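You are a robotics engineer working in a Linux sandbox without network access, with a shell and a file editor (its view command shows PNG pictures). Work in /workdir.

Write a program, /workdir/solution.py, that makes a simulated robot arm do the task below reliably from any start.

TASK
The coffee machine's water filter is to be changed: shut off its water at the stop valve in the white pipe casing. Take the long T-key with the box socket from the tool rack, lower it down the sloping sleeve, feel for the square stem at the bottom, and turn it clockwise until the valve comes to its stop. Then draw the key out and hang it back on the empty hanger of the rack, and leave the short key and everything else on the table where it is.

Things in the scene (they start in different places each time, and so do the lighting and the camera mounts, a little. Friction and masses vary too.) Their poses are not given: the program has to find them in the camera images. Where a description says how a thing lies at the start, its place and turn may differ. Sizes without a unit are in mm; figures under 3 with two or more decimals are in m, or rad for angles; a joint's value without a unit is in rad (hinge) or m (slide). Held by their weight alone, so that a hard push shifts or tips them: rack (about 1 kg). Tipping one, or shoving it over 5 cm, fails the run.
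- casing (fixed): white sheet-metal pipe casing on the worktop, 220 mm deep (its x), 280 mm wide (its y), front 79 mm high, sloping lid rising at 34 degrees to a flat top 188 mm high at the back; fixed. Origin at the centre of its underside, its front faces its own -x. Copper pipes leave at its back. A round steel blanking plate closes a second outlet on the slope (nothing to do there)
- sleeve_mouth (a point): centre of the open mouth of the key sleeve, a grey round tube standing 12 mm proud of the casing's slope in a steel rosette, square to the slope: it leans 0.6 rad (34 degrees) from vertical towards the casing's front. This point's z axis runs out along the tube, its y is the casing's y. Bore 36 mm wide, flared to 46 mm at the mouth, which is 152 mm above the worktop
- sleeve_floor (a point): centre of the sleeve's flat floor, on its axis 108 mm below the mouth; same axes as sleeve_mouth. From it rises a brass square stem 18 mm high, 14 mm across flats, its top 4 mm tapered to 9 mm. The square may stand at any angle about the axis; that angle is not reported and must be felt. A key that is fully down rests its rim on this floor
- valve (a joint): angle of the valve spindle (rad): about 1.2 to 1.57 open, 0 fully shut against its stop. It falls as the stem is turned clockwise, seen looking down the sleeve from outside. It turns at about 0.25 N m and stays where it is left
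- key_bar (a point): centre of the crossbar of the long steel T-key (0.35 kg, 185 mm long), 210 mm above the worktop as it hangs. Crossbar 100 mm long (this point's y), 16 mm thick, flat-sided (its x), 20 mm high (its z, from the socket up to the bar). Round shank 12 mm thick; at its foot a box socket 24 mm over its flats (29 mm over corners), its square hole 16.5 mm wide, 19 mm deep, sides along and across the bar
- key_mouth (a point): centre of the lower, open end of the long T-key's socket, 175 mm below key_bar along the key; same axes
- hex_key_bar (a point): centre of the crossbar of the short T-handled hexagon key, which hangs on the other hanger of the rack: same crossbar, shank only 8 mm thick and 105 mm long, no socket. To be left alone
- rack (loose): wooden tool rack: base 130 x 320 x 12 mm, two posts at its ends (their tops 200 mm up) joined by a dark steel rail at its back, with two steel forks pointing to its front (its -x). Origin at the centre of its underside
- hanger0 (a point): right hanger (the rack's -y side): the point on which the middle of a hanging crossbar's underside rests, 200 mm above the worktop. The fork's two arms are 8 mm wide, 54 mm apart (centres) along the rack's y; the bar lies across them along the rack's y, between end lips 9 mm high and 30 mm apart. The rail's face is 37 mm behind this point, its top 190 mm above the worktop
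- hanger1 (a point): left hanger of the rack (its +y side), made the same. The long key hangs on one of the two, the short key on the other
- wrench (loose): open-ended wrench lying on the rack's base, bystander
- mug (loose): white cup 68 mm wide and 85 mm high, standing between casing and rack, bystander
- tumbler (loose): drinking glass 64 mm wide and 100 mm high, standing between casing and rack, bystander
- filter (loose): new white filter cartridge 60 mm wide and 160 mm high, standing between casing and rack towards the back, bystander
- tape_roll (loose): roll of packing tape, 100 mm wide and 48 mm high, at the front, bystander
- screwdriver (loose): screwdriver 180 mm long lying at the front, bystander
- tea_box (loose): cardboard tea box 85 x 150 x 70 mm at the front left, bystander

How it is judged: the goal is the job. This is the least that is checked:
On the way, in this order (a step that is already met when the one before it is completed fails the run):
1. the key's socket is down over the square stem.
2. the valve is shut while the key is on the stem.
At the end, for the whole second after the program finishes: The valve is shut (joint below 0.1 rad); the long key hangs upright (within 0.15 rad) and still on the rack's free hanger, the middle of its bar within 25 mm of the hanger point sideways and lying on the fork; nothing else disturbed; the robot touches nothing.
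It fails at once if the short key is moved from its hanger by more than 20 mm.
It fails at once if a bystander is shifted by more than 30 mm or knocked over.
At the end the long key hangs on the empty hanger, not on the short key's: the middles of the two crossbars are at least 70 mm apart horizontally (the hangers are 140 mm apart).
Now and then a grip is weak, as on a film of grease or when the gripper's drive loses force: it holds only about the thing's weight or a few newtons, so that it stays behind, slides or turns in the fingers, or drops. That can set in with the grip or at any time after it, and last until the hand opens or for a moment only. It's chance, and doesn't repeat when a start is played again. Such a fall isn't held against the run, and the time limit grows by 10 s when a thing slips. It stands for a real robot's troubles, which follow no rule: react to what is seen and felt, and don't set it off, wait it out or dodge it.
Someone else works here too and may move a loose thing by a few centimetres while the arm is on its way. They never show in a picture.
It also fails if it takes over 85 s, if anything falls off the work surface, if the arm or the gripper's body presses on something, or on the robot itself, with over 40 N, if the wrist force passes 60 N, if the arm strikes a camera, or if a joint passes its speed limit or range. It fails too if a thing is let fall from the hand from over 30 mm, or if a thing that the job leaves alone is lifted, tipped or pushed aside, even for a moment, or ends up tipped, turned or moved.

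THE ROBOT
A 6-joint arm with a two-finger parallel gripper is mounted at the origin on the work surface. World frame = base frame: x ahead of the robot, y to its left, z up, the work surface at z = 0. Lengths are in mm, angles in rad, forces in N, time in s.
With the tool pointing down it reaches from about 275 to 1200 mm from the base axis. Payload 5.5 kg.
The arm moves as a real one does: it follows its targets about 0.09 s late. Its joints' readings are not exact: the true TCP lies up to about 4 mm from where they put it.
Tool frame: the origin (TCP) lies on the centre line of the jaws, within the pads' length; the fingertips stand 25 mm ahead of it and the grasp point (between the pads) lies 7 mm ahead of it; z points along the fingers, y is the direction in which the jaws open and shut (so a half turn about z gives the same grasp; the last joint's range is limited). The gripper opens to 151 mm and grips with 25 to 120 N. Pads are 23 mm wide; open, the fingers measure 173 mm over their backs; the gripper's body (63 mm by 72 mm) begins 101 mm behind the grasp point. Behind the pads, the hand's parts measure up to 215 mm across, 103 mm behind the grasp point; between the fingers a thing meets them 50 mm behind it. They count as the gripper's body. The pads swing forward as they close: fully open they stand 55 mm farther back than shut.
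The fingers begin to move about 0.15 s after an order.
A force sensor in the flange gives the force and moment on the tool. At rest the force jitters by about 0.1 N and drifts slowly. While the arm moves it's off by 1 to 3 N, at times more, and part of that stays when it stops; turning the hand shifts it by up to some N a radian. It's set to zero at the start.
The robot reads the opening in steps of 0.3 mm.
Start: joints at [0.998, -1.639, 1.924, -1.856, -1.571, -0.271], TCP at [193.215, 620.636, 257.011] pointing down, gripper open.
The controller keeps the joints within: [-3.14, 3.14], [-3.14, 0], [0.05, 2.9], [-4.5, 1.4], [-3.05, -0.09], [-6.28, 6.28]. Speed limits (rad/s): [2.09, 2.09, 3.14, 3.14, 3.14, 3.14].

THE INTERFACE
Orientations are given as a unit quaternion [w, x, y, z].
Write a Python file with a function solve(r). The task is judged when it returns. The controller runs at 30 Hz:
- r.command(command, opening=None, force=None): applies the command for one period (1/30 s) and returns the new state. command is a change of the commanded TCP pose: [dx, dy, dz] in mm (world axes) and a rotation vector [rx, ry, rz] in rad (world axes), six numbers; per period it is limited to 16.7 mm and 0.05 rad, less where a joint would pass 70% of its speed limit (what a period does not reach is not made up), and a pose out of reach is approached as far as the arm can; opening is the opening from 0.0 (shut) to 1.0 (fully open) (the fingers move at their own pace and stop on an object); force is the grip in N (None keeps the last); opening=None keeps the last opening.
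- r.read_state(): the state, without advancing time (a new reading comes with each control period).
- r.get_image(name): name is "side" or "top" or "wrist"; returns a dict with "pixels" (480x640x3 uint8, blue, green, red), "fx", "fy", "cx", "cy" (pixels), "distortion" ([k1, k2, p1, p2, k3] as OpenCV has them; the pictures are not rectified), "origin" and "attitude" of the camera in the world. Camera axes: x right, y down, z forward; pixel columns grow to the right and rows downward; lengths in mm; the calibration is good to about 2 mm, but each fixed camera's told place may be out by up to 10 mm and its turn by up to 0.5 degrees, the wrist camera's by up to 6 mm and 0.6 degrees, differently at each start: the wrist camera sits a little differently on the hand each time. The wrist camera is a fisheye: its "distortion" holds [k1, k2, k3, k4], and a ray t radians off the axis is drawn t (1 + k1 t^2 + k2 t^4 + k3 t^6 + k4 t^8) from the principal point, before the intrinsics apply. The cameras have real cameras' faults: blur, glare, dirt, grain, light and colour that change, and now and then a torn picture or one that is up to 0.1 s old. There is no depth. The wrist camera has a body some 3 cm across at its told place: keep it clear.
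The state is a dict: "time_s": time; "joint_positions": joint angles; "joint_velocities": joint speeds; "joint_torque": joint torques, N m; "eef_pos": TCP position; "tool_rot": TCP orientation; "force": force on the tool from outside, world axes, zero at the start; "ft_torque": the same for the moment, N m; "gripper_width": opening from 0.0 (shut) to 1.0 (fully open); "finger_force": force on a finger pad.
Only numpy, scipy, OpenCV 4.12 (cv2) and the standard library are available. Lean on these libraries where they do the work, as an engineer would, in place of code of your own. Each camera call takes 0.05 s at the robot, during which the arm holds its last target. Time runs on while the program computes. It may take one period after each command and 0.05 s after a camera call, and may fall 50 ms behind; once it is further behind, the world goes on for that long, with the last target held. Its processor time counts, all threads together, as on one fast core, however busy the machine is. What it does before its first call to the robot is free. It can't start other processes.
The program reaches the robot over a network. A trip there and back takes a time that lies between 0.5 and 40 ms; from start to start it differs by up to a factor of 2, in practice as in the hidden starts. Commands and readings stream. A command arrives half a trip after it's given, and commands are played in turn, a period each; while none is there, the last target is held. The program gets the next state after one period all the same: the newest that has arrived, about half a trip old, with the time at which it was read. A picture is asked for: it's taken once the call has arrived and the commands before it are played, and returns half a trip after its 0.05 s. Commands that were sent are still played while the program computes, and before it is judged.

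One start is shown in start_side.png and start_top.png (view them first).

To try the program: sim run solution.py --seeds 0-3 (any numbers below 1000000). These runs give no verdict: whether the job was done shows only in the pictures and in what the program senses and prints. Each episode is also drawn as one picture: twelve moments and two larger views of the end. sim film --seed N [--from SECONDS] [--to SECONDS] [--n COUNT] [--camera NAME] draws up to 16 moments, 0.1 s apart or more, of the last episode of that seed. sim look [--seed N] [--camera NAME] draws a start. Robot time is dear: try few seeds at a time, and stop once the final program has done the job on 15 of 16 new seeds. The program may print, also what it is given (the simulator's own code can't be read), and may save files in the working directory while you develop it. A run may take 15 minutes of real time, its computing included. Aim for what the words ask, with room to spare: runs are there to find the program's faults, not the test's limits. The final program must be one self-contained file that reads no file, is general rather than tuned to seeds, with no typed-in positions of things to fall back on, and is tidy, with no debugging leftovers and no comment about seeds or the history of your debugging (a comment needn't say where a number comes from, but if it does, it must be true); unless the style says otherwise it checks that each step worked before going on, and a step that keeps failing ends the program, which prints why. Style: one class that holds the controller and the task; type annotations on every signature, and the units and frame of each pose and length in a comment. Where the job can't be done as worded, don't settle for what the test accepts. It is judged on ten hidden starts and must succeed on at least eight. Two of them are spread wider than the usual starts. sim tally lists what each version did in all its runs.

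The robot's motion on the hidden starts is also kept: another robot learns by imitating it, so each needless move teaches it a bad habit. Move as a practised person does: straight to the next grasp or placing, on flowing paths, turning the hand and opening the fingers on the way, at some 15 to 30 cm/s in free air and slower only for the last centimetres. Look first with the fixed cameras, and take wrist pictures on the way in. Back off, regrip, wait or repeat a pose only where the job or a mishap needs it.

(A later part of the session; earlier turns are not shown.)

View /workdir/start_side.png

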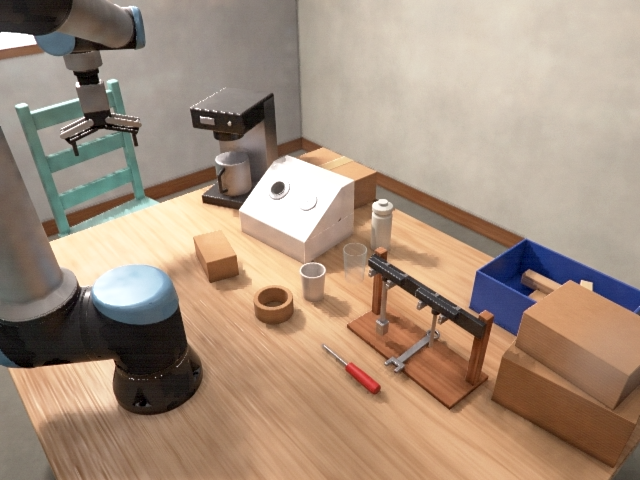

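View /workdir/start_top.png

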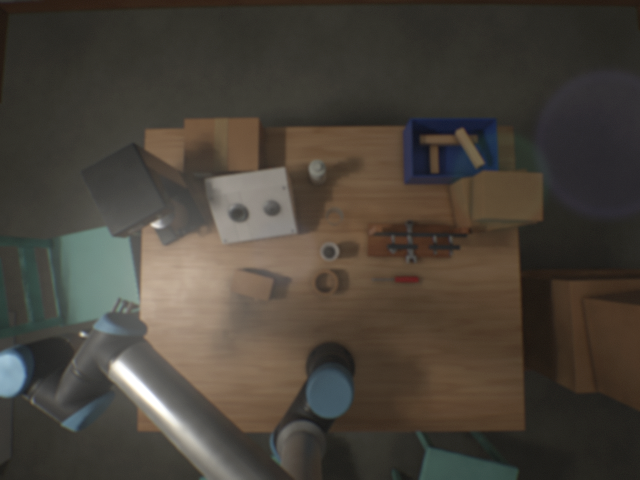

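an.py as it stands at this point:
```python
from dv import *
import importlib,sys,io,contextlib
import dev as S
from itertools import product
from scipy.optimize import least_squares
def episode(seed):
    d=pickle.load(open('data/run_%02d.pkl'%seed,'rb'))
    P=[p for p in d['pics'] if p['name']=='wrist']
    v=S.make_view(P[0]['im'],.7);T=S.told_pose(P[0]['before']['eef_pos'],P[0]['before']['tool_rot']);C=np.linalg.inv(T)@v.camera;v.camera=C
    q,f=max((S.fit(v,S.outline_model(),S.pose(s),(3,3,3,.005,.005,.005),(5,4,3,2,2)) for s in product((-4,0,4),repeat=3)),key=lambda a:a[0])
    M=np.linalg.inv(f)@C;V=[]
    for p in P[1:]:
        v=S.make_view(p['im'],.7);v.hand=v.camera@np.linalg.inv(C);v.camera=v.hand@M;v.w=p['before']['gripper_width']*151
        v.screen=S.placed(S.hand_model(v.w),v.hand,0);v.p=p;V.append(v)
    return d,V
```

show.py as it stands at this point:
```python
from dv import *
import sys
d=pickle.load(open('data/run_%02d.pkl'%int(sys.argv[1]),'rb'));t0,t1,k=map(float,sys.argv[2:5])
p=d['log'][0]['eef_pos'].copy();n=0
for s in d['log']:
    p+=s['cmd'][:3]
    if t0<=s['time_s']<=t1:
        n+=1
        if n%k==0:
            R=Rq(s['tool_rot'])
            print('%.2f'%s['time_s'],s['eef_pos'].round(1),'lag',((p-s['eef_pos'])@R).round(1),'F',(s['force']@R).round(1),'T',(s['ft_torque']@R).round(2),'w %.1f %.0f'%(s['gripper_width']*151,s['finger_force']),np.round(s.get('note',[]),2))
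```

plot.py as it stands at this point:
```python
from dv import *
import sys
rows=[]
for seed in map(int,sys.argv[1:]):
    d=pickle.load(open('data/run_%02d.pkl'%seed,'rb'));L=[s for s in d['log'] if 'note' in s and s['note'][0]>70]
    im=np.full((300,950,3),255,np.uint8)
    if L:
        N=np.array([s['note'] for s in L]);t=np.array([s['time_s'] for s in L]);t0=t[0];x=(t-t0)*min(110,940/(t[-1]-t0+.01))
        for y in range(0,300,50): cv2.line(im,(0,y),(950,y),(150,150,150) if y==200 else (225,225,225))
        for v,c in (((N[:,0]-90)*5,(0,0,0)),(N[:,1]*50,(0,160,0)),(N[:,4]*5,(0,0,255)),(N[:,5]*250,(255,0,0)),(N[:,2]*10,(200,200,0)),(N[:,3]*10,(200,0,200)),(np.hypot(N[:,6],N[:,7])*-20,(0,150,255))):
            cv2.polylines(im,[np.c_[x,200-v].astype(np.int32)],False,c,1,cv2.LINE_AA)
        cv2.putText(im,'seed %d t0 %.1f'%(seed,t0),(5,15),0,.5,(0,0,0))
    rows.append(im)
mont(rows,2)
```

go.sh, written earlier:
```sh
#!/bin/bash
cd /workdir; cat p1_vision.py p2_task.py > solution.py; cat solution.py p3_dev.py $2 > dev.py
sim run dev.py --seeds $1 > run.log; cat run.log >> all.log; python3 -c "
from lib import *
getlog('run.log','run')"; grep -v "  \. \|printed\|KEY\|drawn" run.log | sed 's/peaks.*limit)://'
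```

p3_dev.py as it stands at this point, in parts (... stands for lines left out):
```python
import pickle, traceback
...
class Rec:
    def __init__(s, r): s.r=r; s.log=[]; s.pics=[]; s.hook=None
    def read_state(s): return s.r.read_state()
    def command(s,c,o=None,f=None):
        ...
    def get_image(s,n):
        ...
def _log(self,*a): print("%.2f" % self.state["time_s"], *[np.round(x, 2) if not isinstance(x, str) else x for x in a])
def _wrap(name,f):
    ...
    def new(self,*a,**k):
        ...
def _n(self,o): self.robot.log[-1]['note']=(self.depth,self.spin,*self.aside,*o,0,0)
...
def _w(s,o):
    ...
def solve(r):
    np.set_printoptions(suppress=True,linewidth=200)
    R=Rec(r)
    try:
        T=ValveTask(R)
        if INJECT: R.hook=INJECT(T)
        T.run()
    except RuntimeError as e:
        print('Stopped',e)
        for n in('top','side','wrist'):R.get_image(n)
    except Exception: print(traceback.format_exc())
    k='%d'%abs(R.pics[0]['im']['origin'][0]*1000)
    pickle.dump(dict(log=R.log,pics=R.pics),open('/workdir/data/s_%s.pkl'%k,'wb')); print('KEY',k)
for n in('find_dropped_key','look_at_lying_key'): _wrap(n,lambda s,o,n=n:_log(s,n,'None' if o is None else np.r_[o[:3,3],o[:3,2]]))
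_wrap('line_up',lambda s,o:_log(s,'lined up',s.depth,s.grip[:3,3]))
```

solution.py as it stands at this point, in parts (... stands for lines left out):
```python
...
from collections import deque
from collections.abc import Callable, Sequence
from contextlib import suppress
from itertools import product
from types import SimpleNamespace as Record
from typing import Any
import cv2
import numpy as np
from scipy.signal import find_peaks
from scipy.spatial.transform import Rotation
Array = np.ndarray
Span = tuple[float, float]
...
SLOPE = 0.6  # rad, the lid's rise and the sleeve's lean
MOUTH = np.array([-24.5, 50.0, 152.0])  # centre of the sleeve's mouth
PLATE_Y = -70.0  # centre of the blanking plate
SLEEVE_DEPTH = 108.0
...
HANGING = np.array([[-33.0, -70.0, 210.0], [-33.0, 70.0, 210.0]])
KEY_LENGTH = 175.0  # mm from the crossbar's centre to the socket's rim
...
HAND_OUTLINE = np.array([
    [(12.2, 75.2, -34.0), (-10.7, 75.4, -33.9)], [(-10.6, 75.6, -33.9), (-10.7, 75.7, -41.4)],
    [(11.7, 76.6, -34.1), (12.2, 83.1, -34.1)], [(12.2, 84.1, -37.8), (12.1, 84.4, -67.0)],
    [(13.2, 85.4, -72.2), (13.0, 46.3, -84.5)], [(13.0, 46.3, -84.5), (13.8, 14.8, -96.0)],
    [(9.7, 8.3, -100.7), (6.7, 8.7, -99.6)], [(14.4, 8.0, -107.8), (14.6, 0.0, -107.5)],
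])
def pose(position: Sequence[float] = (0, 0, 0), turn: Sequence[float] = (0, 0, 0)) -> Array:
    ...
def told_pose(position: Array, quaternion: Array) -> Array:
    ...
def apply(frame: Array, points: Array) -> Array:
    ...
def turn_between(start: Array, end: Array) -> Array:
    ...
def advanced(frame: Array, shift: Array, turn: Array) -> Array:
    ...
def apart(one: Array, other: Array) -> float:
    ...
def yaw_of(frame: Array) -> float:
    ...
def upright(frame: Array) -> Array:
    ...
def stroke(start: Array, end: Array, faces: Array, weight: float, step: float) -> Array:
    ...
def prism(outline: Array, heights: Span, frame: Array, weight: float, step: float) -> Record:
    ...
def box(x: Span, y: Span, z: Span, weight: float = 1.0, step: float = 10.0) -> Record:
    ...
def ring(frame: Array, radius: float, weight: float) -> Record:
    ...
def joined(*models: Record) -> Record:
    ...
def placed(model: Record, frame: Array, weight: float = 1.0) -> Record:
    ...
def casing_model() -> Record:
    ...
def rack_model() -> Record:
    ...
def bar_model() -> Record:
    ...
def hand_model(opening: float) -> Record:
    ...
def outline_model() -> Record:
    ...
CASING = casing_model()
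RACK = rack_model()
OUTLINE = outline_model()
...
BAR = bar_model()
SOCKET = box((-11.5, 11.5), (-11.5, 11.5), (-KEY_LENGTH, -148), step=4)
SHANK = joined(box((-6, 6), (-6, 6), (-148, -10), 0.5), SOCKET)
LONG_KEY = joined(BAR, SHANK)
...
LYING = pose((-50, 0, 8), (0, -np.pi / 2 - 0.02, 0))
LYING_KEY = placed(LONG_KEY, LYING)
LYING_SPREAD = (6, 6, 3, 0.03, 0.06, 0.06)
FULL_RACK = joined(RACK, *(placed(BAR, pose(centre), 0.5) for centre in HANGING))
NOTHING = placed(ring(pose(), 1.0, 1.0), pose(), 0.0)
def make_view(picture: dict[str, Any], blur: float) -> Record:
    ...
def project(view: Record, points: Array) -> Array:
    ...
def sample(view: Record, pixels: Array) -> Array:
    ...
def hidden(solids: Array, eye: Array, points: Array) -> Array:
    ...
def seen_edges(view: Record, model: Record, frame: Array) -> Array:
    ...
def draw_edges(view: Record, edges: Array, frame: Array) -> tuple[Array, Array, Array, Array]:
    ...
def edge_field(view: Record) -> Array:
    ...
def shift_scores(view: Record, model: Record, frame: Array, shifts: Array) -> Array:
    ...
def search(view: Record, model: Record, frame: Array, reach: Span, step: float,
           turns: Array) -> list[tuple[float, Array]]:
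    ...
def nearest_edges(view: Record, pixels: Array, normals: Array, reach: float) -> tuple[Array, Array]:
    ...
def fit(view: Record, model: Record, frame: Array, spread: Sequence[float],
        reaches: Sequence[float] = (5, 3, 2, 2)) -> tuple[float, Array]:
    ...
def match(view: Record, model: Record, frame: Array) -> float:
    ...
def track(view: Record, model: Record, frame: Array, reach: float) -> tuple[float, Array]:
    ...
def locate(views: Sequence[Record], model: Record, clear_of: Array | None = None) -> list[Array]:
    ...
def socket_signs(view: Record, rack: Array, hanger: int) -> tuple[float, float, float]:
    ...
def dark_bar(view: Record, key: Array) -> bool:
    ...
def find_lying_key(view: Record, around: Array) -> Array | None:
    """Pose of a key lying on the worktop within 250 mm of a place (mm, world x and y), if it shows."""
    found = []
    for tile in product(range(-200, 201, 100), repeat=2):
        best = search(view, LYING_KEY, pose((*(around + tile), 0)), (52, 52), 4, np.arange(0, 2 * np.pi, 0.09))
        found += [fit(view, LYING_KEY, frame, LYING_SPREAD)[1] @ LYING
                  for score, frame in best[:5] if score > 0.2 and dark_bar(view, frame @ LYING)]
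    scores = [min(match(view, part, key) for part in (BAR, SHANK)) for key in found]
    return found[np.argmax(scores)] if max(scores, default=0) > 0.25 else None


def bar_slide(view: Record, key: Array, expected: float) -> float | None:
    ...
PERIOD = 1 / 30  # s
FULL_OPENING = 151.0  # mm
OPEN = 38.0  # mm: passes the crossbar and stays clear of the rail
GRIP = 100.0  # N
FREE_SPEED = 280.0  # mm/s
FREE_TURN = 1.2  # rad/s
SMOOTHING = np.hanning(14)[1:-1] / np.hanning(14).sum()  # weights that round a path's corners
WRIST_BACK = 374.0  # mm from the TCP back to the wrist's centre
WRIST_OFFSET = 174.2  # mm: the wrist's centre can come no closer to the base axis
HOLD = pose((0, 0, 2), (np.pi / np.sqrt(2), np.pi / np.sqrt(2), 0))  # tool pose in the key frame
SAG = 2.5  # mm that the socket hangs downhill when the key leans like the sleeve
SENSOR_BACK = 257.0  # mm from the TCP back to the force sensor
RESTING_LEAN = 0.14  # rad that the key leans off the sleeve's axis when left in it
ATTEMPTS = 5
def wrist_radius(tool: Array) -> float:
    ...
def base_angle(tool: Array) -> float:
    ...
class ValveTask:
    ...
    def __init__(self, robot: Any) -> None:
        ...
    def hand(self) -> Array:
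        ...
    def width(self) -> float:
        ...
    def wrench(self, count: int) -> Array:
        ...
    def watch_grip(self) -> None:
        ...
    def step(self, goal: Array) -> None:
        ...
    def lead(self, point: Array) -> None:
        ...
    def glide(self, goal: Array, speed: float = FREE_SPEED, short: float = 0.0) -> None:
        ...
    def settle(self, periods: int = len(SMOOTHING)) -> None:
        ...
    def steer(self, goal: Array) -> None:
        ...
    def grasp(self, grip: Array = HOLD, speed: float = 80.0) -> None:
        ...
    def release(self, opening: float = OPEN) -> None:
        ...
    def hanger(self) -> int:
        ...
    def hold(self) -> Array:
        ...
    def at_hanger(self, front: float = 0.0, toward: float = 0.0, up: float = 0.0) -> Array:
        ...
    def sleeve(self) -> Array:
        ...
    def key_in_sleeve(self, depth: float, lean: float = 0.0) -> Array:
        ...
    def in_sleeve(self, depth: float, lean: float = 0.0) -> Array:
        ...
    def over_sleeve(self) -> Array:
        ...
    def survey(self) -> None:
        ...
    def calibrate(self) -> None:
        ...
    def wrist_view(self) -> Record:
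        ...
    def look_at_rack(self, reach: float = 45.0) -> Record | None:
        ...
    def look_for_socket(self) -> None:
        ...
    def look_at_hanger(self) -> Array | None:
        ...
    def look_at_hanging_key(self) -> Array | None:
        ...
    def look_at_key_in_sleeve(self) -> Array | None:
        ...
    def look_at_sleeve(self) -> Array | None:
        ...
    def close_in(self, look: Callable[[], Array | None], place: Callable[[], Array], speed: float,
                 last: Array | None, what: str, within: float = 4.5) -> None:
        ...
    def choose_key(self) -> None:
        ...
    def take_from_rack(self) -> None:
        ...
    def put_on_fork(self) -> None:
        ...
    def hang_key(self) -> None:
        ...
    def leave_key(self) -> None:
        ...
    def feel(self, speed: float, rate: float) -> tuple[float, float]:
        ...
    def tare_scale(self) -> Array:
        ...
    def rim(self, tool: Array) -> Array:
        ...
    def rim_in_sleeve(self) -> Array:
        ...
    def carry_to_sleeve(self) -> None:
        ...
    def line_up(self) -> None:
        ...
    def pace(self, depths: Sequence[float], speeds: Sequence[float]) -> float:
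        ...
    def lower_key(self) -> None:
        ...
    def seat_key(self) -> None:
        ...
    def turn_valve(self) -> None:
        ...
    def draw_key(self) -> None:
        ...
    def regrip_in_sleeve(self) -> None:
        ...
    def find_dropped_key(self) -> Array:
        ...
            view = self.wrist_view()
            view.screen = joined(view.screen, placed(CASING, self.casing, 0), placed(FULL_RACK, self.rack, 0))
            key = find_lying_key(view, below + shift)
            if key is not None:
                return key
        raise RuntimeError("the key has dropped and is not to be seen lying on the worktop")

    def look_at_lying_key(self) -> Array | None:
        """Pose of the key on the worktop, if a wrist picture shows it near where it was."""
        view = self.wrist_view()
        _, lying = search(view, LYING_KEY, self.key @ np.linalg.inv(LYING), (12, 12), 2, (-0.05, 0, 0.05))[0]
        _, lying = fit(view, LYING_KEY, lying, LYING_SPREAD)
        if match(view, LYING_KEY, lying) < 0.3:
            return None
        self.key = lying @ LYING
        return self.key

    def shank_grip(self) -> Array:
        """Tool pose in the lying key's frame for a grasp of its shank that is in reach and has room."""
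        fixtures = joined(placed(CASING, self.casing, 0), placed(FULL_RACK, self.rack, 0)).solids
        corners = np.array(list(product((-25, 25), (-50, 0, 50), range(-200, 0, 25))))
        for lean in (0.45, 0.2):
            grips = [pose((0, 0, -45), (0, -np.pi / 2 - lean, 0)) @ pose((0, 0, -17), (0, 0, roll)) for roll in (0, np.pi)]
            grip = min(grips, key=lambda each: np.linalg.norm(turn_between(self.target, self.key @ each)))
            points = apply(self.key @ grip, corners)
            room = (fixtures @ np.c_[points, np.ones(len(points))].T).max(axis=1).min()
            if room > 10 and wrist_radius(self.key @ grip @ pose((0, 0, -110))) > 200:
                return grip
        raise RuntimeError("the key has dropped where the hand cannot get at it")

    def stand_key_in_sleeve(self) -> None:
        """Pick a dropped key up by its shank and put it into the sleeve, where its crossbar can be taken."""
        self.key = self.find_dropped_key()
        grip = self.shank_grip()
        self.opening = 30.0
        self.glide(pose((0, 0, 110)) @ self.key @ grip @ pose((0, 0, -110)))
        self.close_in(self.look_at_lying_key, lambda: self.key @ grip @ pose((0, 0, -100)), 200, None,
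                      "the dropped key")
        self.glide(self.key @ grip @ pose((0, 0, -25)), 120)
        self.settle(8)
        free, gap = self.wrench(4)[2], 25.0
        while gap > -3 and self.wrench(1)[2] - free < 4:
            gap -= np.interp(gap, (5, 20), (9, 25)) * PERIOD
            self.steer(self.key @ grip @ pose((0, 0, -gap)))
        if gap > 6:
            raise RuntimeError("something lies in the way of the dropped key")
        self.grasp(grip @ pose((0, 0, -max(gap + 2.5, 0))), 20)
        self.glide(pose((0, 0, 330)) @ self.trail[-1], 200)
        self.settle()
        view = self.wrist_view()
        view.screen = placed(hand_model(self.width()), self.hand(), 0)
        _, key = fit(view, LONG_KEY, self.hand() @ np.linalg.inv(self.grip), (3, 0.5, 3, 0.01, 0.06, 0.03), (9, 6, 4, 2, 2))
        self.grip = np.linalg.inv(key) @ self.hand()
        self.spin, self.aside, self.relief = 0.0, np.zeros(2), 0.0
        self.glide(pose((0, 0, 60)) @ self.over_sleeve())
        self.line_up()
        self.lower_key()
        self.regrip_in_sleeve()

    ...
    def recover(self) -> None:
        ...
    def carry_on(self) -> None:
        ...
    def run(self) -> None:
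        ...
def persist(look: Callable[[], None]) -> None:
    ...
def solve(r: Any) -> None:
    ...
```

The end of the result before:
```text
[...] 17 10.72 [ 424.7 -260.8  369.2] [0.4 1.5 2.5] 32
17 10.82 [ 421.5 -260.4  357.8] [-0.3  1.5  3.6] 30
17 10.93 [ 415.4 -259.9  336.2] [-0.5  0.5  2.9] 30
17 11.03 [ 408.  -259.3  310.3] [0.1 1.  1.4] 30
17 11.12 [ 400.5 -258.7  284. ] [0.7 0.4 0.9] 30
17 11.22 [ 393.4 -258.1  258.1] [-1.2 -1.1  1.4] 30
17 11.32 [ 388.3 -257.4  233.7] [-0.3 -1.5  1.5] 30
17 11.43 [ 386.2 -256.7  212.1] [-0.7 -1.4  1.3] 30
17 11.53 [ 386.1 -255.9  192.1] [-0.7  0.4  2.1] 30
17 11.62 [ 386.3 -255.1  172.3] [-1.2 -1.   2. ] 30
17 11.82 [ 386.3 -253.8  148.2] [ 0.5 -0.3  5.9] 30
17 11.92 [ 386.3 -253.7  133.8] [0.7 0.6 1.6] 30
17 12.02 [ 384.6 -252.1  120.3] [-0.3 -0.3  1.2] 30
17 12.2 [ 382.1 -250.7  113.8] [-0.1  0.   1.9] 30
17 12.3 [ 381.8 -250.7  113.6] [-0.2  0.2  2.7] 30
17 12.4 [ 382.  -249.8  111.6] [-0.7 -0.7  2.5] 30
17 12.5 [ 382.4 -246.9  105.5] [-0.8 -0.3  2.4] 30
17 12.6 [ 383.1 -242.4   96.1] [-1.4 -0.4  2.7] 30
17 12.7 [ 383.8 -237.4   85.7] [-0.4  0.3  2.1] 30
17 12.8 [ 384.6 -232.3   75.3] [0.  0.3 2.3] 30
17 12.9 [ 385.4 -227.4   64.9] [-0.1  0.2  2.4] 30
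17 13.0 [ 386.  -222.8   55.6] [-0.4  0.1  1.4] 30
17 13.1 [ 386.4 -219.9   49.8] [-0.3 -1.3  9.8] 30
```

```bash
cd /workdir && cat > t11.py <<'E'
from an import *
A=[]
for seed in (16,17):
    d,V=episode(seed)
    for v in (V[-5 if seed==16 else -4],V[-2],V[-1]):
        k=S.find_lying_key(v,np.array((350,-150)))
        print(v.hand[:3,3],None if k is None else p6(k@np.linalg.inv(S.LYING)))
        A.append(overlay(v.p['im'],v,[(S.LONG_KEY,k if k is not None else np.eye(4),(0,255,0))],S,crop=(220,130,200,200)))
mont(A,3)
E
OPENBLAS_NUM_THREADS=1 python3 t11.py; grep -B1 -A1 EVENT all.log | grep -v "  \. " | head -80
```

View /workdir/pics/a.png

```text
[400.787 -66.946 371.94 ] [273.953 -52.827   0.407   0.176   0.06  142.231]
[322.913 -96.983 110.003] None
[289.962 -74.469  37.83 ] None
[ 425.622 -260.889  371.961] [ 402.303 -196.476    0.745   -0.136    0.929   78.885]
[ 384.626 -252.106  120.336] [ 462.309  -66.877    0.276   -0.252    0.766 -107.424]
[ 388.111 -220.104   47.68 ] [ 459.608  -65.543   -0.287   -0.333   -0.015 -106.246]
    7.02 grip 12.34 101.84 [0.14 0.72 6.52 0.36 0.32 0.01]
    7.32 EVENT [ 11.5  105.61] [ 482.17 -240.82  213.6 ]
    7.45    held 0.0 11.5 105.37
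--
    8.33 casing 0.52 [ 552.05 -190.06  152.31] -18.04 hand [476.35  -9.92 399.92]
    9.28 EVENT [13.18 80.16] [ 439.23 -153.12  346.33]
    9.28    held -1.5 13.18 80.16
    9.28 casing 0.68 [ 555.   -188.44  150.94] -17.58 hand [ 438.52 -152.89  343.12]
    9.38 EVENT [11.21 97.7 ] [ 437.61 -152.64  335.36]
    9.68    held -6.0 10.93 107.98
--
    13.30 contact 96.54
    13.67 EVENT [ 10.93 110.38] [ 512.24 -175.18  221.78]
    15.80 floor 113.08 0.58
--
    6.29    held 0.0 12.06 101.06
    7.07 EVENT [ 10.93 108.71] [415.31 145.49 312.84]
    8.10    held -4.0 10.93 108.76
--
    5.22 grasp 12.06 101.67
    5.42 EVENT take_from_rack [13.74 56.52] [534. 122. 212.]
    5.56 EVENT take_from_rack [12.06 76.39] [533. 122. 217.]
    5.59 EVENT take_from_rack [ 10.65 108.06] [533. 122. 219.]
    7.64 put 6.39
--
    10.26 grasp 11.78 102.06
    10.29 EVENT take_from_rack [ 11.78 102.07] [533. 123. 213.]
--
    INJECT 17.39
    17.59 EVENT turn_valve [14.86 33.09] [530. 293. 207.]
    17.62 EVENT turn_valve [17.66  1.42] [530. 293. 207.]
    Mishap at 17.7 s: the valve's stop was not felt.
--
    21.58 grasp 12.62 100.1
    21.62 EVENT regrip_in_sleeve [ 12.62 100.  ] [513. 290. 191.]
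    26.18 seated 113.6 0.91 [-0.03 -0.03] 
--
    INJECT 5.25
    5.45 EVENT take_from_rack [13.74 60.4 ] [560. 222. 212.]
    5.48 EVENT take_from_rack [17.94  0.  ] [559. 222. 212.]
    5.52 EVENT take_from_rack [18.78  0.  ] [559. 222. 213.]
    6.27 EVENT put_on_fork [17.38  0.  ] [560. 222. 245.]
    6.30 EVENT put_on_fork [12.62  0.58] [560. 222. 244.]
    6.33 EVENT put_on_fork [ 7.57 16.56] [560. 222. 243.]
    Mishap at 6.4 s: the key has left the fingers.
--
    INJECT 8.48
    8.68 EVENT carry_to_sleeve [13.74 60.32] [ 451. -285.  413.]
    8.72 EVENT carry_to_sleeve [18.5  0. ] [ 451. -276.  413.]
    8.75 EVENT carry_to_sleeve [19.91  0.  ] [ 452. -267.  412.]
    9.22 EVENT carry_to_sleeve [18.5  0. ] [ 456. -137.  408.]
    9.25 EVENT carry_to_sleeve [13.74  0.  ] [ 457. -128.  407.]
    9.28 EVENT carry_to_sleeve [8.41 0.  ] [ 457. -118.  407.]
    Mishap at 9.3 s: the key has left the fingers.
--
    INJECT 6.84
    7.04 EVENT carry_to_sleeve [13.74 61.8 ] [430.   7. 411.]
    7.08 EVENT carry_to_sleeve [18.5  0. ] [433.  -1. 410.]
    7.11 EVENT carry_to_sleeve [19.91  0.  ] [435. -10. 410.]
    7.62 EVENT carry_to_sleeve [18.5  0. ] [ 464. -125.  399.]
    7.66 EVENT carry_to_sleeve [13.74  0.  ] [ 467. -134.  398.]
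    7.69 EVENT carry_to_sleeve [8.41 0.  ] [ 469. -142.  397.]
    Mishap at 7.7 s: the key has left the fingers.
--
    INJECT 8.53
    8.72 EVENT line_up [14.02 57.88] [ 451. -285.  412.]
    8.76 EVENT line_up [18.5  0. ] [ 451. -276.  412.]
    8.79 EVENT line_up [19.91  0.  ] [ 452. -266.  411.]
    9.26 EVENT line_up [18.5  0. ] [ 457. -137.  407.]
    9.29 EVENT line_up [13.74  0.  ] [ 457. -127.  407.]
    9.32 EVENT line_up [8.41 0.  ] [ 457. -118.  406.]
    9.36 EVENT line_up [3.08 0.  ] [ 457. -109.  406.]
    Mishap at 9.4 s: the key has left the fingers.
--
    INJECT 6.89
    7.09 EVENT line_up [13.74 61.03] [430.   7. 411.]
    7.12 EVENT line_up [18.5  0. ] [433.  -2. 410.]
    7.16 EVENT line_up [19.91  0.  ] [435. -10. 409.]
    7.67 EVENT line_up [18.5  0. ] [ 464. -125.  399.]
    7.71 EVENT line_up [13.74  0.  ] [ 467. -134.  398.]
```

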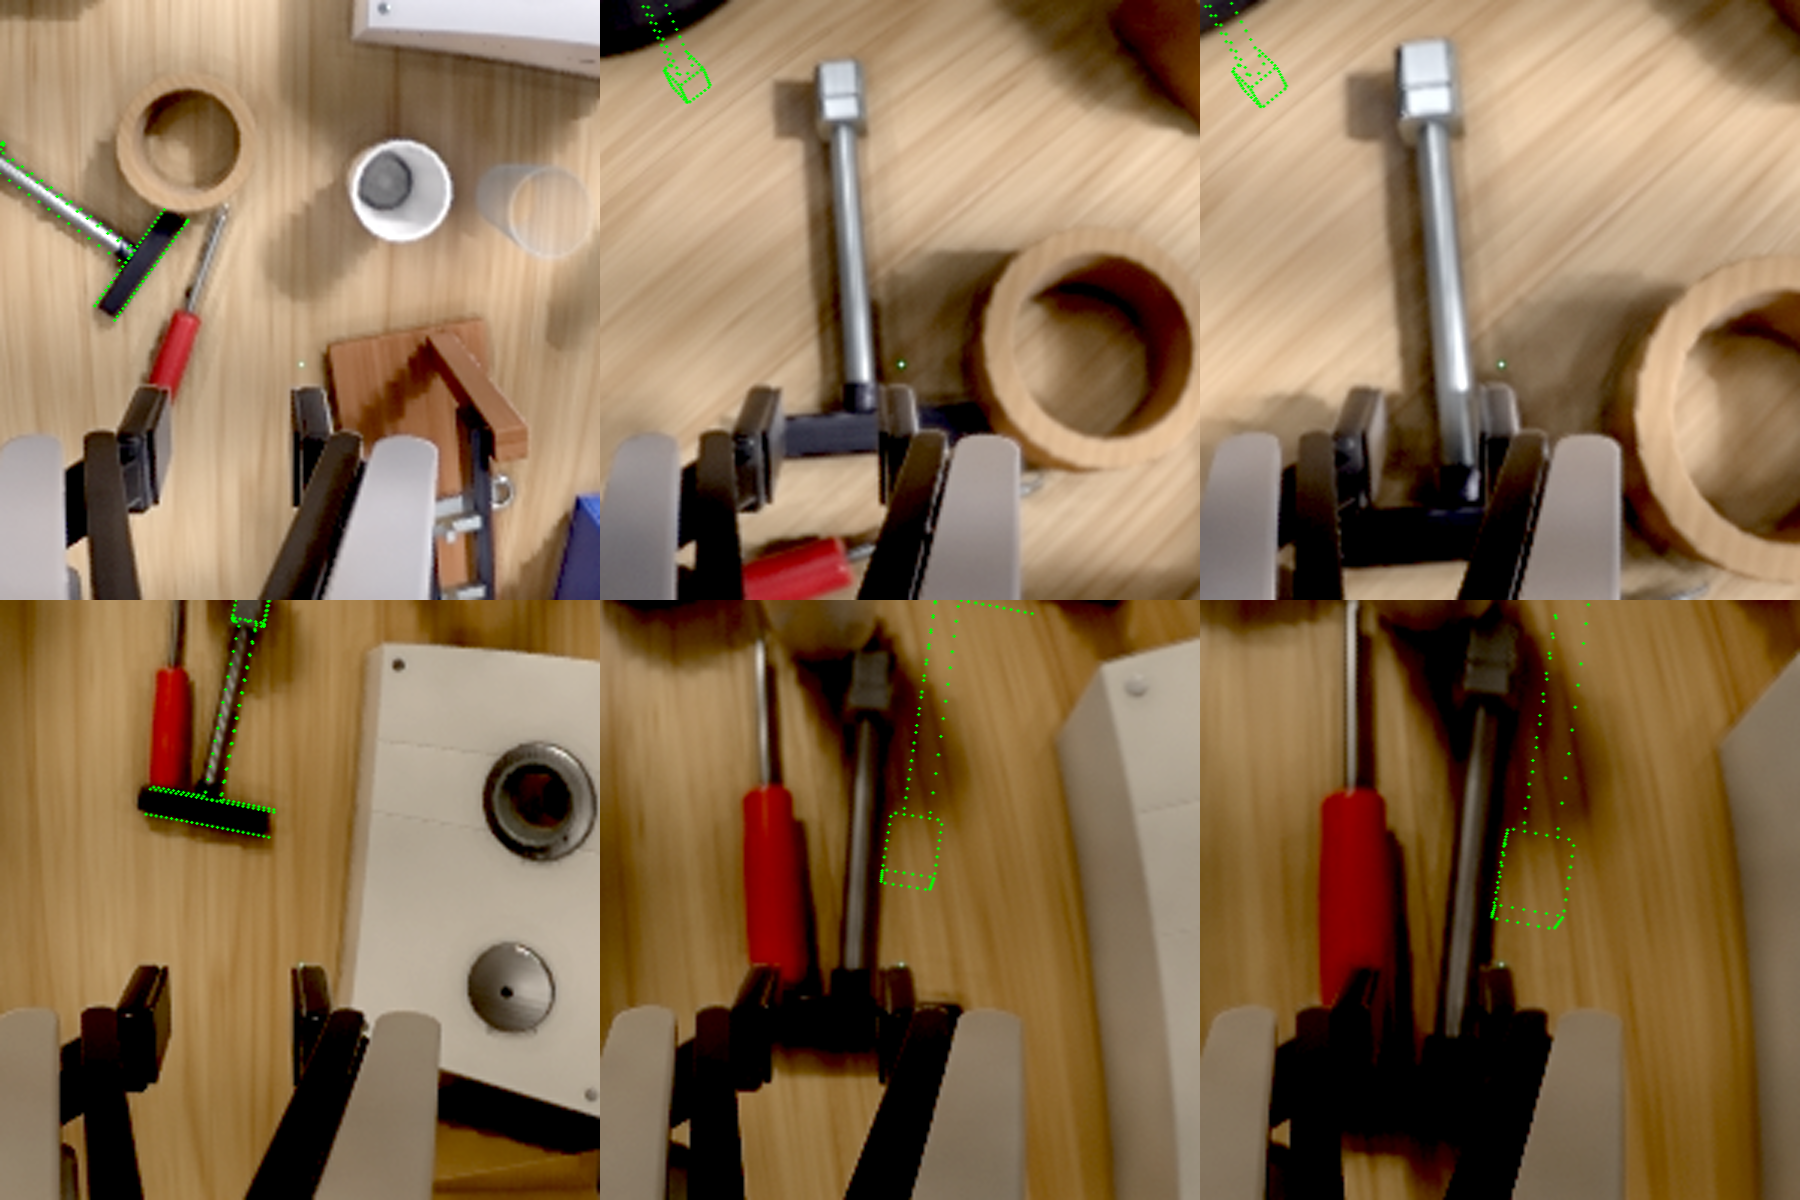

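```bash
cd /workdir && python3 - <<'E'
s=open('p2_task.py').read()
a=s.index('    def look_at_lying_key'); b=s.index('    def shank_grip')
s=s[:a]+s[b:]
s=s.replace('''        self.close_in(self.look_at_lying_key, lambda: self.key @ grip @ pose((0, 0, -100)), 200, None,
                      "the dropped key")
        self.glide(self.key @ grip @ pose((0, 0, -25)), 120)
        self.settle(8)
        free, gap = self.wrench(4)[2], 25.0
        while gap > -3 and self.wrench(1)[2] - free < 4:
            gap -= np.interp(gap, (5, 20), (9, 25)) * PERIOD
''','''        self.glide(self.key @ grip @ pose((0, 0, -100)), 200)
        self.glide(self.key @ grip @ pose((0, 0, -36)), 120)
        self.settle(14)
        free, gap = self.wrench(4)[2], 36.0
        while gap > -3 and self.wrench(1)[2] - free < 4:
            gap -= 13 * PERIOD
''')
s=s.replace("scores = [min(match(view, part, key) for part in (BAR, SHANK)) for key in found]","scores = [min(match(view, BAR, key) / 2, match(view, SHANK, key)) for key in found]")
s=s.replace("max(scores, default=0) > 0.25","max(scores, default=0) > 0.22")
open('p2_task.py','w').write(s)
E
sed -i "s/for n in('find_dropped_key','look_at_lying_key')/for n in('find_dropped_key',)/" p3_dev.py; ./go.sh 16,20 inj_drop.py; ls -t pics | head -3
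```

```text
seed 16: ran (50.97 s, 1.59 s of it while the program computed)
   {'wrist_N': 31.96, 'joint_speed': 0.54}
    4.67 chosen -1.7
    6.86 grasp 12.34 101.71
    INJECT 8.57
    8.78 EVENT line_up [14.02 57.79] [ 451. -285.  412.]
    8.81 EVENT line_up [18.5  0. ] [ 451. -276.  412.]
    8.84 EVENT line_up [19.91  0.  ] [ 452. -266.  411.]
    9.31 EVENT line_up [18.5  0. ] [ 456. -137.  407.]
    9.34 EVENT line_up [13.74  0.  ] [ 457. -127.  406.]
    9.38 EVENT line_up [8.41 0.  ] [ 457. -118.  406.]
    9.41 EVENT line_up [3.08 0.  ] [ 457. -109.  406.]
    Mishap at 9.4 s: the key has left the fingers.
    11.01 find_dropped_key [308.58 -73.2   10.28   0.46  -0.89   0.01]
    17.93 grasp 5.05 85.04
    17.96 EVENT find_dropped_key [ 5.05 85.11] [292. -41.  28.]
    23.77 lined up -9.92 [ 17.41   0.38 -35.3 ]
    32.15 grasp 10.93 101.54
    32.18 EVENT regrip_in_sleeve [ 10.93 101.48] [498. 279. 204.]
    39.28 seated 107.26 2.71 [-1.94  0.84] wall
    41.78 shut 4.22 [-2.   -1.76]
    48.73 put 9.02
    49.56 left [0.23 5.05] drift [-0.17  0.19  0.42]
    Done: the valve is at its stop and the key is back on its hanger.
seed 20: ran (18.24 s, 3.62 s of it while the program computed)
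   {'wrist_N': 11.5, 'joint_speed': 0.48}
    4.37 chosen -1.7
    6.53 grasp 11.78 102.17
    INJECT 8.24
    8.44 EVENT line_up [13.46 64.02] [ 391. -218.  415.]
    8.47 EVENT line_up [18.22  0.  ] [ 392. -208.  414.]
    8.51 EVENT line_up [19.91  0.  ] [ 393. -199.  414.]
    8.97 EVENT line_up [18.5  0. ] [410. -72. 409.]
    9.01 EVENT line_up [13.74  0.  ] [411. -63. 408.]
    9.04 EVENT line_up [8.41 0.  ] [412. -54. 408.]
    9.07 EVENT line_up [3.08 0.  ] [414. -44. 407.]
    Mishap at 9.1 s: the key has left the fingers.
    Stopped the key has dropped and is not to be seen lying on the worktop
2 run
film_82_20.png
film_82_16.png
a.png
```

View /workdir/pics/film_82_16.png

View /workdir/pics/film_82_20.png

```bash
cd /workdir && head -70 run.log; python3 show.py 16 47 49.2 2; python3 show.py 16 16.8 18.4 2;  python3 plot.py 16
```

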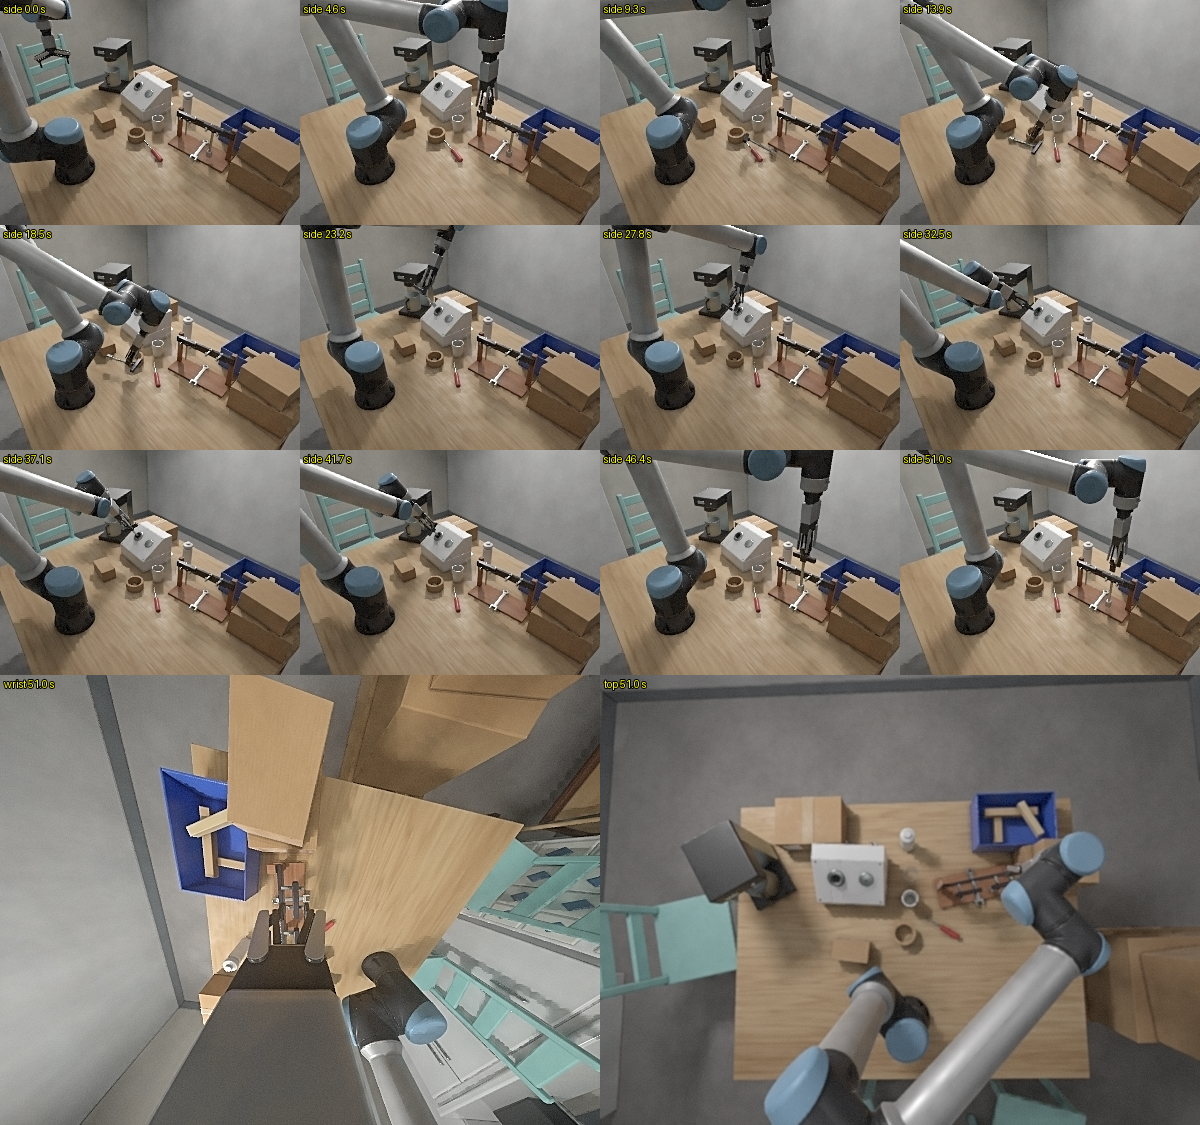

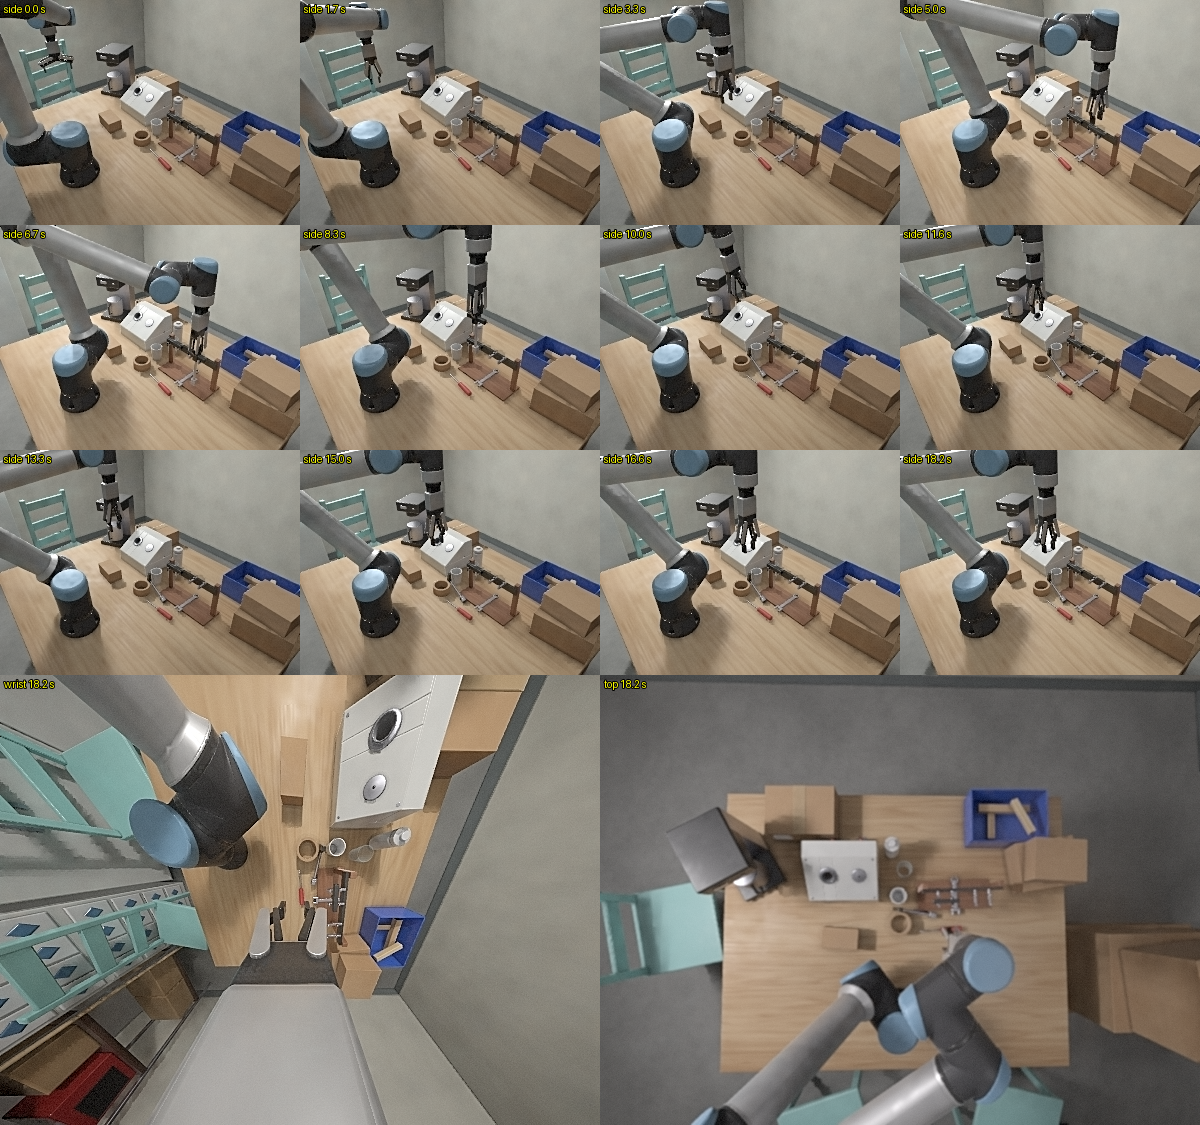

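```text
seed 16: ran (50.97 s, 1.59 s of it while the program computed)
  peaks (forces smoothed over 0.04 s; joint_speed as a share of its limit): {'wrist_N': 31.96, 'joint_speed': 0.54}
  printed:
    0.00  . survey -0.35 [ 552.24 -304.28] [594.45 212.96]
    4.08  . evidence -0.8 [ 552.74 -293.89]
    4.67  . evidence -1.7 [ 554.69 -295.61]
    4.67 chosen -1.7
    5.25  . look_at_hanging_key [ 536.16 -371.05  208.39] slide 0.0 hand [ 516. -374.  298.]
    5.61  . look_at_hanging_key [ 536.17 -369.52  206.99] slide 0.0 hand [ 535. -371.  274.]
    6.86 grasp 12.34 101.71
    INJECT 8.57
    8.78 EVENT line_up [14.02 57.79] [ 451. -285.  412.]
    8.81 EVENT line_up [18.5  0. ] [ 451. -276.  412.]
    8.84 EVENT line_up [19.91  0.  ] [ 452. -266.  411.]
    9.31 EVENT line_up [18.5  0. ] [ 456. -137.  407.]
    9.34 EVENT line_up [13.74  0.  ] [ 457. -127.  406.]
    9.38 EVENT line_up [8.41 0.  ] [ 457. -118.  406.]
    9.41 EVENT line_up [3.08 0.  ] [ 457. -109.  406.]
    Mishap at 9.4 s: the key has left the fingers.
    11.01 find_dropped_key [308.58 -73.2   10.28   0.46  -0.89   0.01]
    17.93 grasp 5.05 85.04
    17.96 EVENT find_dropped_key [ 5.05 85.11] [292. -41.  28.]
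    22.11  . look_at_sleeve [574.33 270.81 155.59] slide 0.0 hand [470. 222. 415.]
    22.93  . look_at_sleeve [575.35 271.46 154.36] slide 0.0 hand [493. 277. 334.]
    23.35  . look_at_sleeve [575.2  271.44 154.48] slide 0.0 hand [497. 276. 305.]
    23.77 lined up -9.92 [ 17.41   0.38 -35.3 ]
    30.27  . look_at_key_in_sleeve [500.88 277.66 202.26] slide 0.0 hand [460. 278. 264.]
    30.82  . look_at_key_in_sleeve [499.28 278.68 202.05] slide 0.0 hand [468. 280. 240.]
    32.15 grasp 10.93 101.54
    32.18 EVENT regrip_in_sleeve [ 10.93 101.48] [498. 279. 204.]
    39.28 seated 107.26 2.71 [-1.94  0.84] wall
    41.78 shut 4.22 [-2.   -1.76]
    45.73  . look_at_hanger [ 533.8  -369.18  208.5 ] slide -5.5 hand [ 448. -259.  416.]
    46.62  . look_at_hanger [ 533.84 -369.73  213.  ] slide -5.5 hand [ 473. -372.  319.]
    47.17  . look_at_hanger [ 536.   -369.65  207.  ] slide -5.5 hand [ 505. -374.  263.]
    48.73 put 9.02
    49.56  . look_at_hanging_key [ 534.94 -364.6   207.56] slide 0.0 hand [ 536. -370.  283.]
    49.56 left [0.23 5.05] drift [-0.17  0.19  0.42]
    Done: the valve is at its stop and the key is back on its hanger.
    KEY 390200
seed 20: ran (18.24 s, 3.62 s of it while the program computed)
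  peaks (forces smoothed over 0.04 s; joint_speed as a share of its limit): {'wrist_N': 11.5, 'joint_speed': 0.48}
  printed:
    0.00  . survey -0.35 [ 498.36 -253.5 ] [581.83 217.61]
    3.78  . evidence -0.8 [ 493.53 -243.86]
    4.37  . evidence -1.7 [ 494.56 -243.52]
    4.37 chosen -1.7
    4.95  . look_at_hanging_key [ 465.06 -315.26  209.43] slide 0.0 hand [ 445. -316.  298.]
    5.30  . look_at_hanging_key [ 465.38 -315.11  210.15] slide 0.0 hand [ 464. -315.  274.]
    6.53 grasp 11.78 102.17
    INJECT 8.24
    8.44 EVENT line_up [13.46 64.02] [ 391. -218.  415.]
    8.47 EVENT line_up [18.22  0.  ] [ 392. -208.  414.]
    8.51 EVENT line_up [19.91  0.  ] [ 393. -199.  414.]
    8.97 EVENT line_up [18.5  0. ] [410. -72. 409.]
    9.01 EVENT line_up [13.74  0.  ] [411. -63. 408.]
    9.04 EVENT line_up [8.41 0.  ] [412. -54. 408.]
    9.07 EVENT line_up [3.08 0.  ] [414. -44. 407.]
    Mishap at 9.1 s: the key has left the fingers.
    Stopped the key has dropped and is not to be seen lying on the worktop
    KEY 414701
seed 16 drawn, picture: /workdir/pics/film_82_16.png
seed 20 drawn, picture: /workdir/pics/film_82_20.png
2 run
47.04 [ 493.5 -375.9  271.3] lag [  1.  -10.3   6.8] F [-10.5   1.6   3.2] T [-0.15 -0.44  0.19] w 10.7 103 []
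47.11 [ 499.2 -375.2  266.5] lag [  0.6 -11.    5. ] F [-9.2  1.6  3.8] T [-0.11 -0.45  0.17] w 10.7 103 []
47.17 [ 505.4 -374.3  263.1] lag [  0.4 -11.2   4.6] F [-9.9  1.3  3. ] T [-0.08 -0.45  0.2 ] w 10.7 103 []
47.33 [ 515.7 -372.5  258.2] lag [ 0.4 -6.9  2.6] F [-10.4   1.7   3.5] T [-0.13 -0.56  0.17] w 10.7 103 []
47.39 [ 518.9 -372.1  257. ] lag [ 0.3 -9.2  4.4] F [-9.9  2.7  2.2] T [-0.3  -0.48  0.18] w 10.7 103 []
47.46 [ 524.1 -371.3  254.5] lag [ 0.2 -7.7  5.1] F [-9.9  1.5  2.8] T [-0.02 -0.48  0.17] w 10.7 103 []
47.52 [ 528.8 -370.5  251.4] lag [ 0.2 -5.   5.4] F [-10.    0.8   2.5] T [ 0.09 -0.49  0.19] w 10.7 103 []
47.59 [ 532.  -369.9  248. ] lag [ 0.3 -2.4  5.6] F [-10.4   0.9   3. ] T [ 0.09 -0.5   0.18] w 10.7 103 []
47.66 [ 533.7 -369.6  244.6] lag [ 0.3 -1.1  5.8] F [-10.2   0.6   3.2] T [ 0.06 -0.49  0.19] w 10.7 103 []
47.73 [ 534.4 -369.5  241. ] lag [ 0.3 -0.6  5.8] F [-10.1   1.4   3.1] T [-0.02 -0.49  0.19] w 10.7 103 []
47.79 [ 534.7 -369.5  237.4] lag [ 0.3 -0.6  5.8] F [-9.8  1.7  2.3] T [-0.09 -0.46  0.17] w 10.7 103 []
47.86 [ 535.  -369.5  233.8] lag [ 0.3 -0.6  5.5] F [-10.    1.3   2.5] T [-0.07 -0.49  0.19] w 10.7 103 []
47.92 [ 535.3 -369.5  230.3] lag [ 0.3 -0.5  4.6] F [-10.2   1.4   2.1] T [-0.09 -0.49  0.18] w 10.7 103 []
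47.99 [ 535.5 -369.4  227.2] lag [ 0.3 -0.5  3.4] F [-10.3   1.1   2.7] T [-0.06 -0.5   0.2 ] w 10.7 103 []
48.06 [ 535.6 -369.4  224.8] lag [ 0.3 -0.3  2.8] F [-10.5   1.5   2.9] T [-0.08 -0.52  0.18] w 10.7 103 []
48.12 [ 535.8 -369.4  222.9] lag [ 0.3 -0.2  2.3] F [-10.2   1.2   2.7] T [-0.05 -0.51  0.19] w 10.7 103 []
48.19 [ 535.8 -369.4  221.2] lag [ 0.3 -0.2  1.9] F [-10.3   1.4   2.8] T [-0.09 -0.51  0.18] w 10.7 103 []
48.26 [ 535.8 -369.4  219.9] lag [ 0.3 -0.1  1.5] F [-10.3   1.2   2.7] T [-0.07 -0.5   0.18] w 10.7 103 []
48.33 [ 535.8 -369.4  218.7] lag [ 0.3 -0.1  1.1] F [-10.1   1.    3. ] T [-0.07 -0.5   0.18] w 10.7 103 []
48.39 [ 535.9 -369.6  218.1] lag [ 0.1 -0.1  0.8] F [-11.6   2.2  -7.5] T [-0.4  -1.28  0.17] w 10.7 104 []
48.46 [ 536.2 -369.8  218. ] lag [-0.2  0.2  0.6] F [-11.7   1.9 -10.6] T [-0.45 -1.52  0.18] w 10.7 105 []
48.52 [ 536.3 -369.9  218. ] lag [-0.3  0.2  0.5] F [-11.6   2.   -9.9] T [-0.39 -1.5   0.17] w 10.7 105 []
48.59 [ 536.3 -369.9  218. ] lag [-0.3  0.2  0.4] F [-11.3   1.4  -8.6] T [-0.29 -1.34  0.16] w 10.7 105 []
48.66 [ 536.2 -369.9  218.1] lag [-0.2  0.2  0.2] F [-9.8  0.8 -0.6] T [ 0.08 -0.43  0.19] w 12.6 73 []
48.73 [ 536.  -369.6  217.8] lag [ 0.  -0.  -0.3] F [-10.2   1.4  -0.6] T [-0.1  -0.51  0.18] w 22.4 0 []
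48.79 [ 536.  -369.6  217.9] lag [ 0.  -0.  -0.4] F [-10.    1.3  -0.9] T [-0.07 -0.49  0.19] w 33.1 0 []
48.86 [ 536.  -369.6  218.1] lag [ 0.  -0.  -1.8] F [-10.1   1.5  -0.5] T [-0.08 -0.48  0.18] w 37.9 0 []
48.92 [ 535.9 -369.6  218.8] lag [ 0.1 -0.1 -5.4] F [-10.2   1.5   0.3] T [-0.08 -0.49  0.19] w 38.1 0 []
48.99 [ 535.9 -369.5  221.1] lag [  0.2  -0.1 -10.3] F [-9.8  1.   1.1] T [-0.05 -0.46  0.19] w 38.1 0 []
49.06 [ 535.8 -369.4  226.1] lag [  0.2  -0.1 -14.5] F [-9.7  0.7  1.2] T [-0.08 -0.47  0.19] w 38.1 0 []
49.12 [ 535.8 -369.5  233.9] lag [  0.2  -0.1 -16.7] F [-10.6   0.7   0.8] T [-0.02 -0.47  0.2 ] w 38.1 0 []
49.19 [ 535.9 -369.6  243.3] lag [  0.1  -0.1 -17.2] F [-10.    1.5   0.6] T [-0.06 -0.47  0.19] w 38.1 0 []
16.86 [292.5 -41.5  29.8] lag [0.  0.  1.5] F [0.2 3.4 1.1] T [-0.15 -1.28 -0.08] w 30.0 0 []
16.93 [292.3 -41.2  29.1] lag [ 0.  -0.   1.5] F [0.3 3.5 1.4] T [-0.15 -1.29 -0.07] w 30.0 0 []
16.99 [292.1 -40.8  28.3] lag [ 0.  -0.   1.5] F [0.4 3.3 1.7] T [-0.14 -1.28 -0.07] w 30.0 0 []
17.06 [292.  -40.5  27.5] lag [ 0.  -0.   1.5] F [0.4 3.7 1.8] T [-0.14 -1.28 -0.1 ] w 30.0 0 []
17.12 [291.8 -40.2  26.7] lag [ 0.  -0.   1.5] F [0.5 3.7 2. ] T [-0.15 -1.26 -0.09] w 30.0 0 []
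17.19 [291.7 -39.9  26. ] lag [ 0.1 -0.   1.6] F [ 1.6  3.1 -4.3] T [ 0.02 -0.91 -0.11] w 30.0 3 []
17.26 [291.7 -39.9  25.5] lag [ 0.3 -0.1  1.2] F [ 13.    0.1 -22.3] T [ 0.95  3.38 -0.15] w 30.0 13 []
17.32 [291.8 -39.9  25.4] lag [ 0.4 -0.1  0.9] F [ 17.5  -1.  -27.4] T [ 1.34  5.01 -0.15] w 30.0 16 []
17.39 [291.8 -40.   25.5] lag [ 0.4 -0.1  0.4] F [ 16.2  -0.5 -23.9] T [ 1.24  4.52 -0.16] w 30.0 15 []
17.46 [291.8 -40.   25.6] lag [ 0.3 -0.1 -0.1] F [ 11.7   0.7 -16.1] T [ 0.91  2.83 -0.15] w 30.0 10 []
17.52 [291.7 -40.   25.9] lag [ 0.2 -0.  -0.5] F [ 5.   2.1 -5.8] T [ 0.41  0.43 -0.14] w 30.0 4 []
17.59 [291.7 -40.1  26.2] lag [ 0.1 -0.  -0.5] F [1.1 3.  0.8] T [ 0.08 -0.96 -0.09] w 30.0 1 []
17.66 [291.8 -40.1  26.6] lag [ 0.   0.  -0.3] F [0.3 3.8 1.9] T [-0.13 -1.28 -0.07] w 30.0 0 []
17.73 [291.8 -40.2  26.8] lag [ 0.  -0.  -0.1] F [0.4 3.9 2.1] T [-0.15 -1.28 -0.09] w 28.6 0 []
17.79 [292.  -40.3  26.9] lag [ 0.1 -0.1  0.1] F [ 1.7  4.5 -1. ] T [-0.38 -0.77 -0.11] w 18.5 2 []
17.86 [292.1 -40.4  27.2] lag [ 0.2 -0.2  0.4] F [ 18.1   3.  -27.5] T [ 0.37  5.46 -0.18] w 8.4 40 []
17.93 [292.3 -40.7  27.7] lag [ 0.3 -0.2  1. ] F [ 16.2   2.4 -24. ] T [ 0.43  5.01 -0.15] w 5.0 85 []
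17.99 [292.3 -40.7  27.7] lag [ 0.4 -0.2  0.7] F [ 16.7   2.3 -24. ] T [ 0.45  5.12 -0.14] w 5.0 85 []
18.06 [292.3 -40.7  27.7] lag [ 1.3 -0.2 -1.2] F [ 12.1   3.3 -17.5] T [ 0.07  3.34 -0.18] w 5.0 84 []
18.12 [292.1 -40.5  28.3] lag [ 3.2 -0.2 -5.8] F [-2.1  4.2  4.9] T [-0.27 -2.1  -0.09] w 5.0 82 []
18.19 [291.6 -40.   31.1] lag [  5.5  -0.  -12.1] F [-2.6  3.7  7. ] T [-0.14 -1.94 -0.07] w 5.0 82 []
18.26 [291.5 -39.8  37.8] lag [  7.6   0.  -17.2] F [-3.1  4.2  7.2] T [-0.16 -1.96 -0.07] w 5.0 82 []
18.32 [291.5 -39.8  47.9] lag [  9.   -0.  -19.9] F [-1.9  4.2  5.8] T [-0.13 -1.89 -0.07] w 5.0 82 []
18.39 [291.6 -40.   60.2] lag [  9.5  -0.1 -20.6] F [-1.5  4.2  5.1] T [-0.14 -1.84 -0.08] w 5.0 82 []
```

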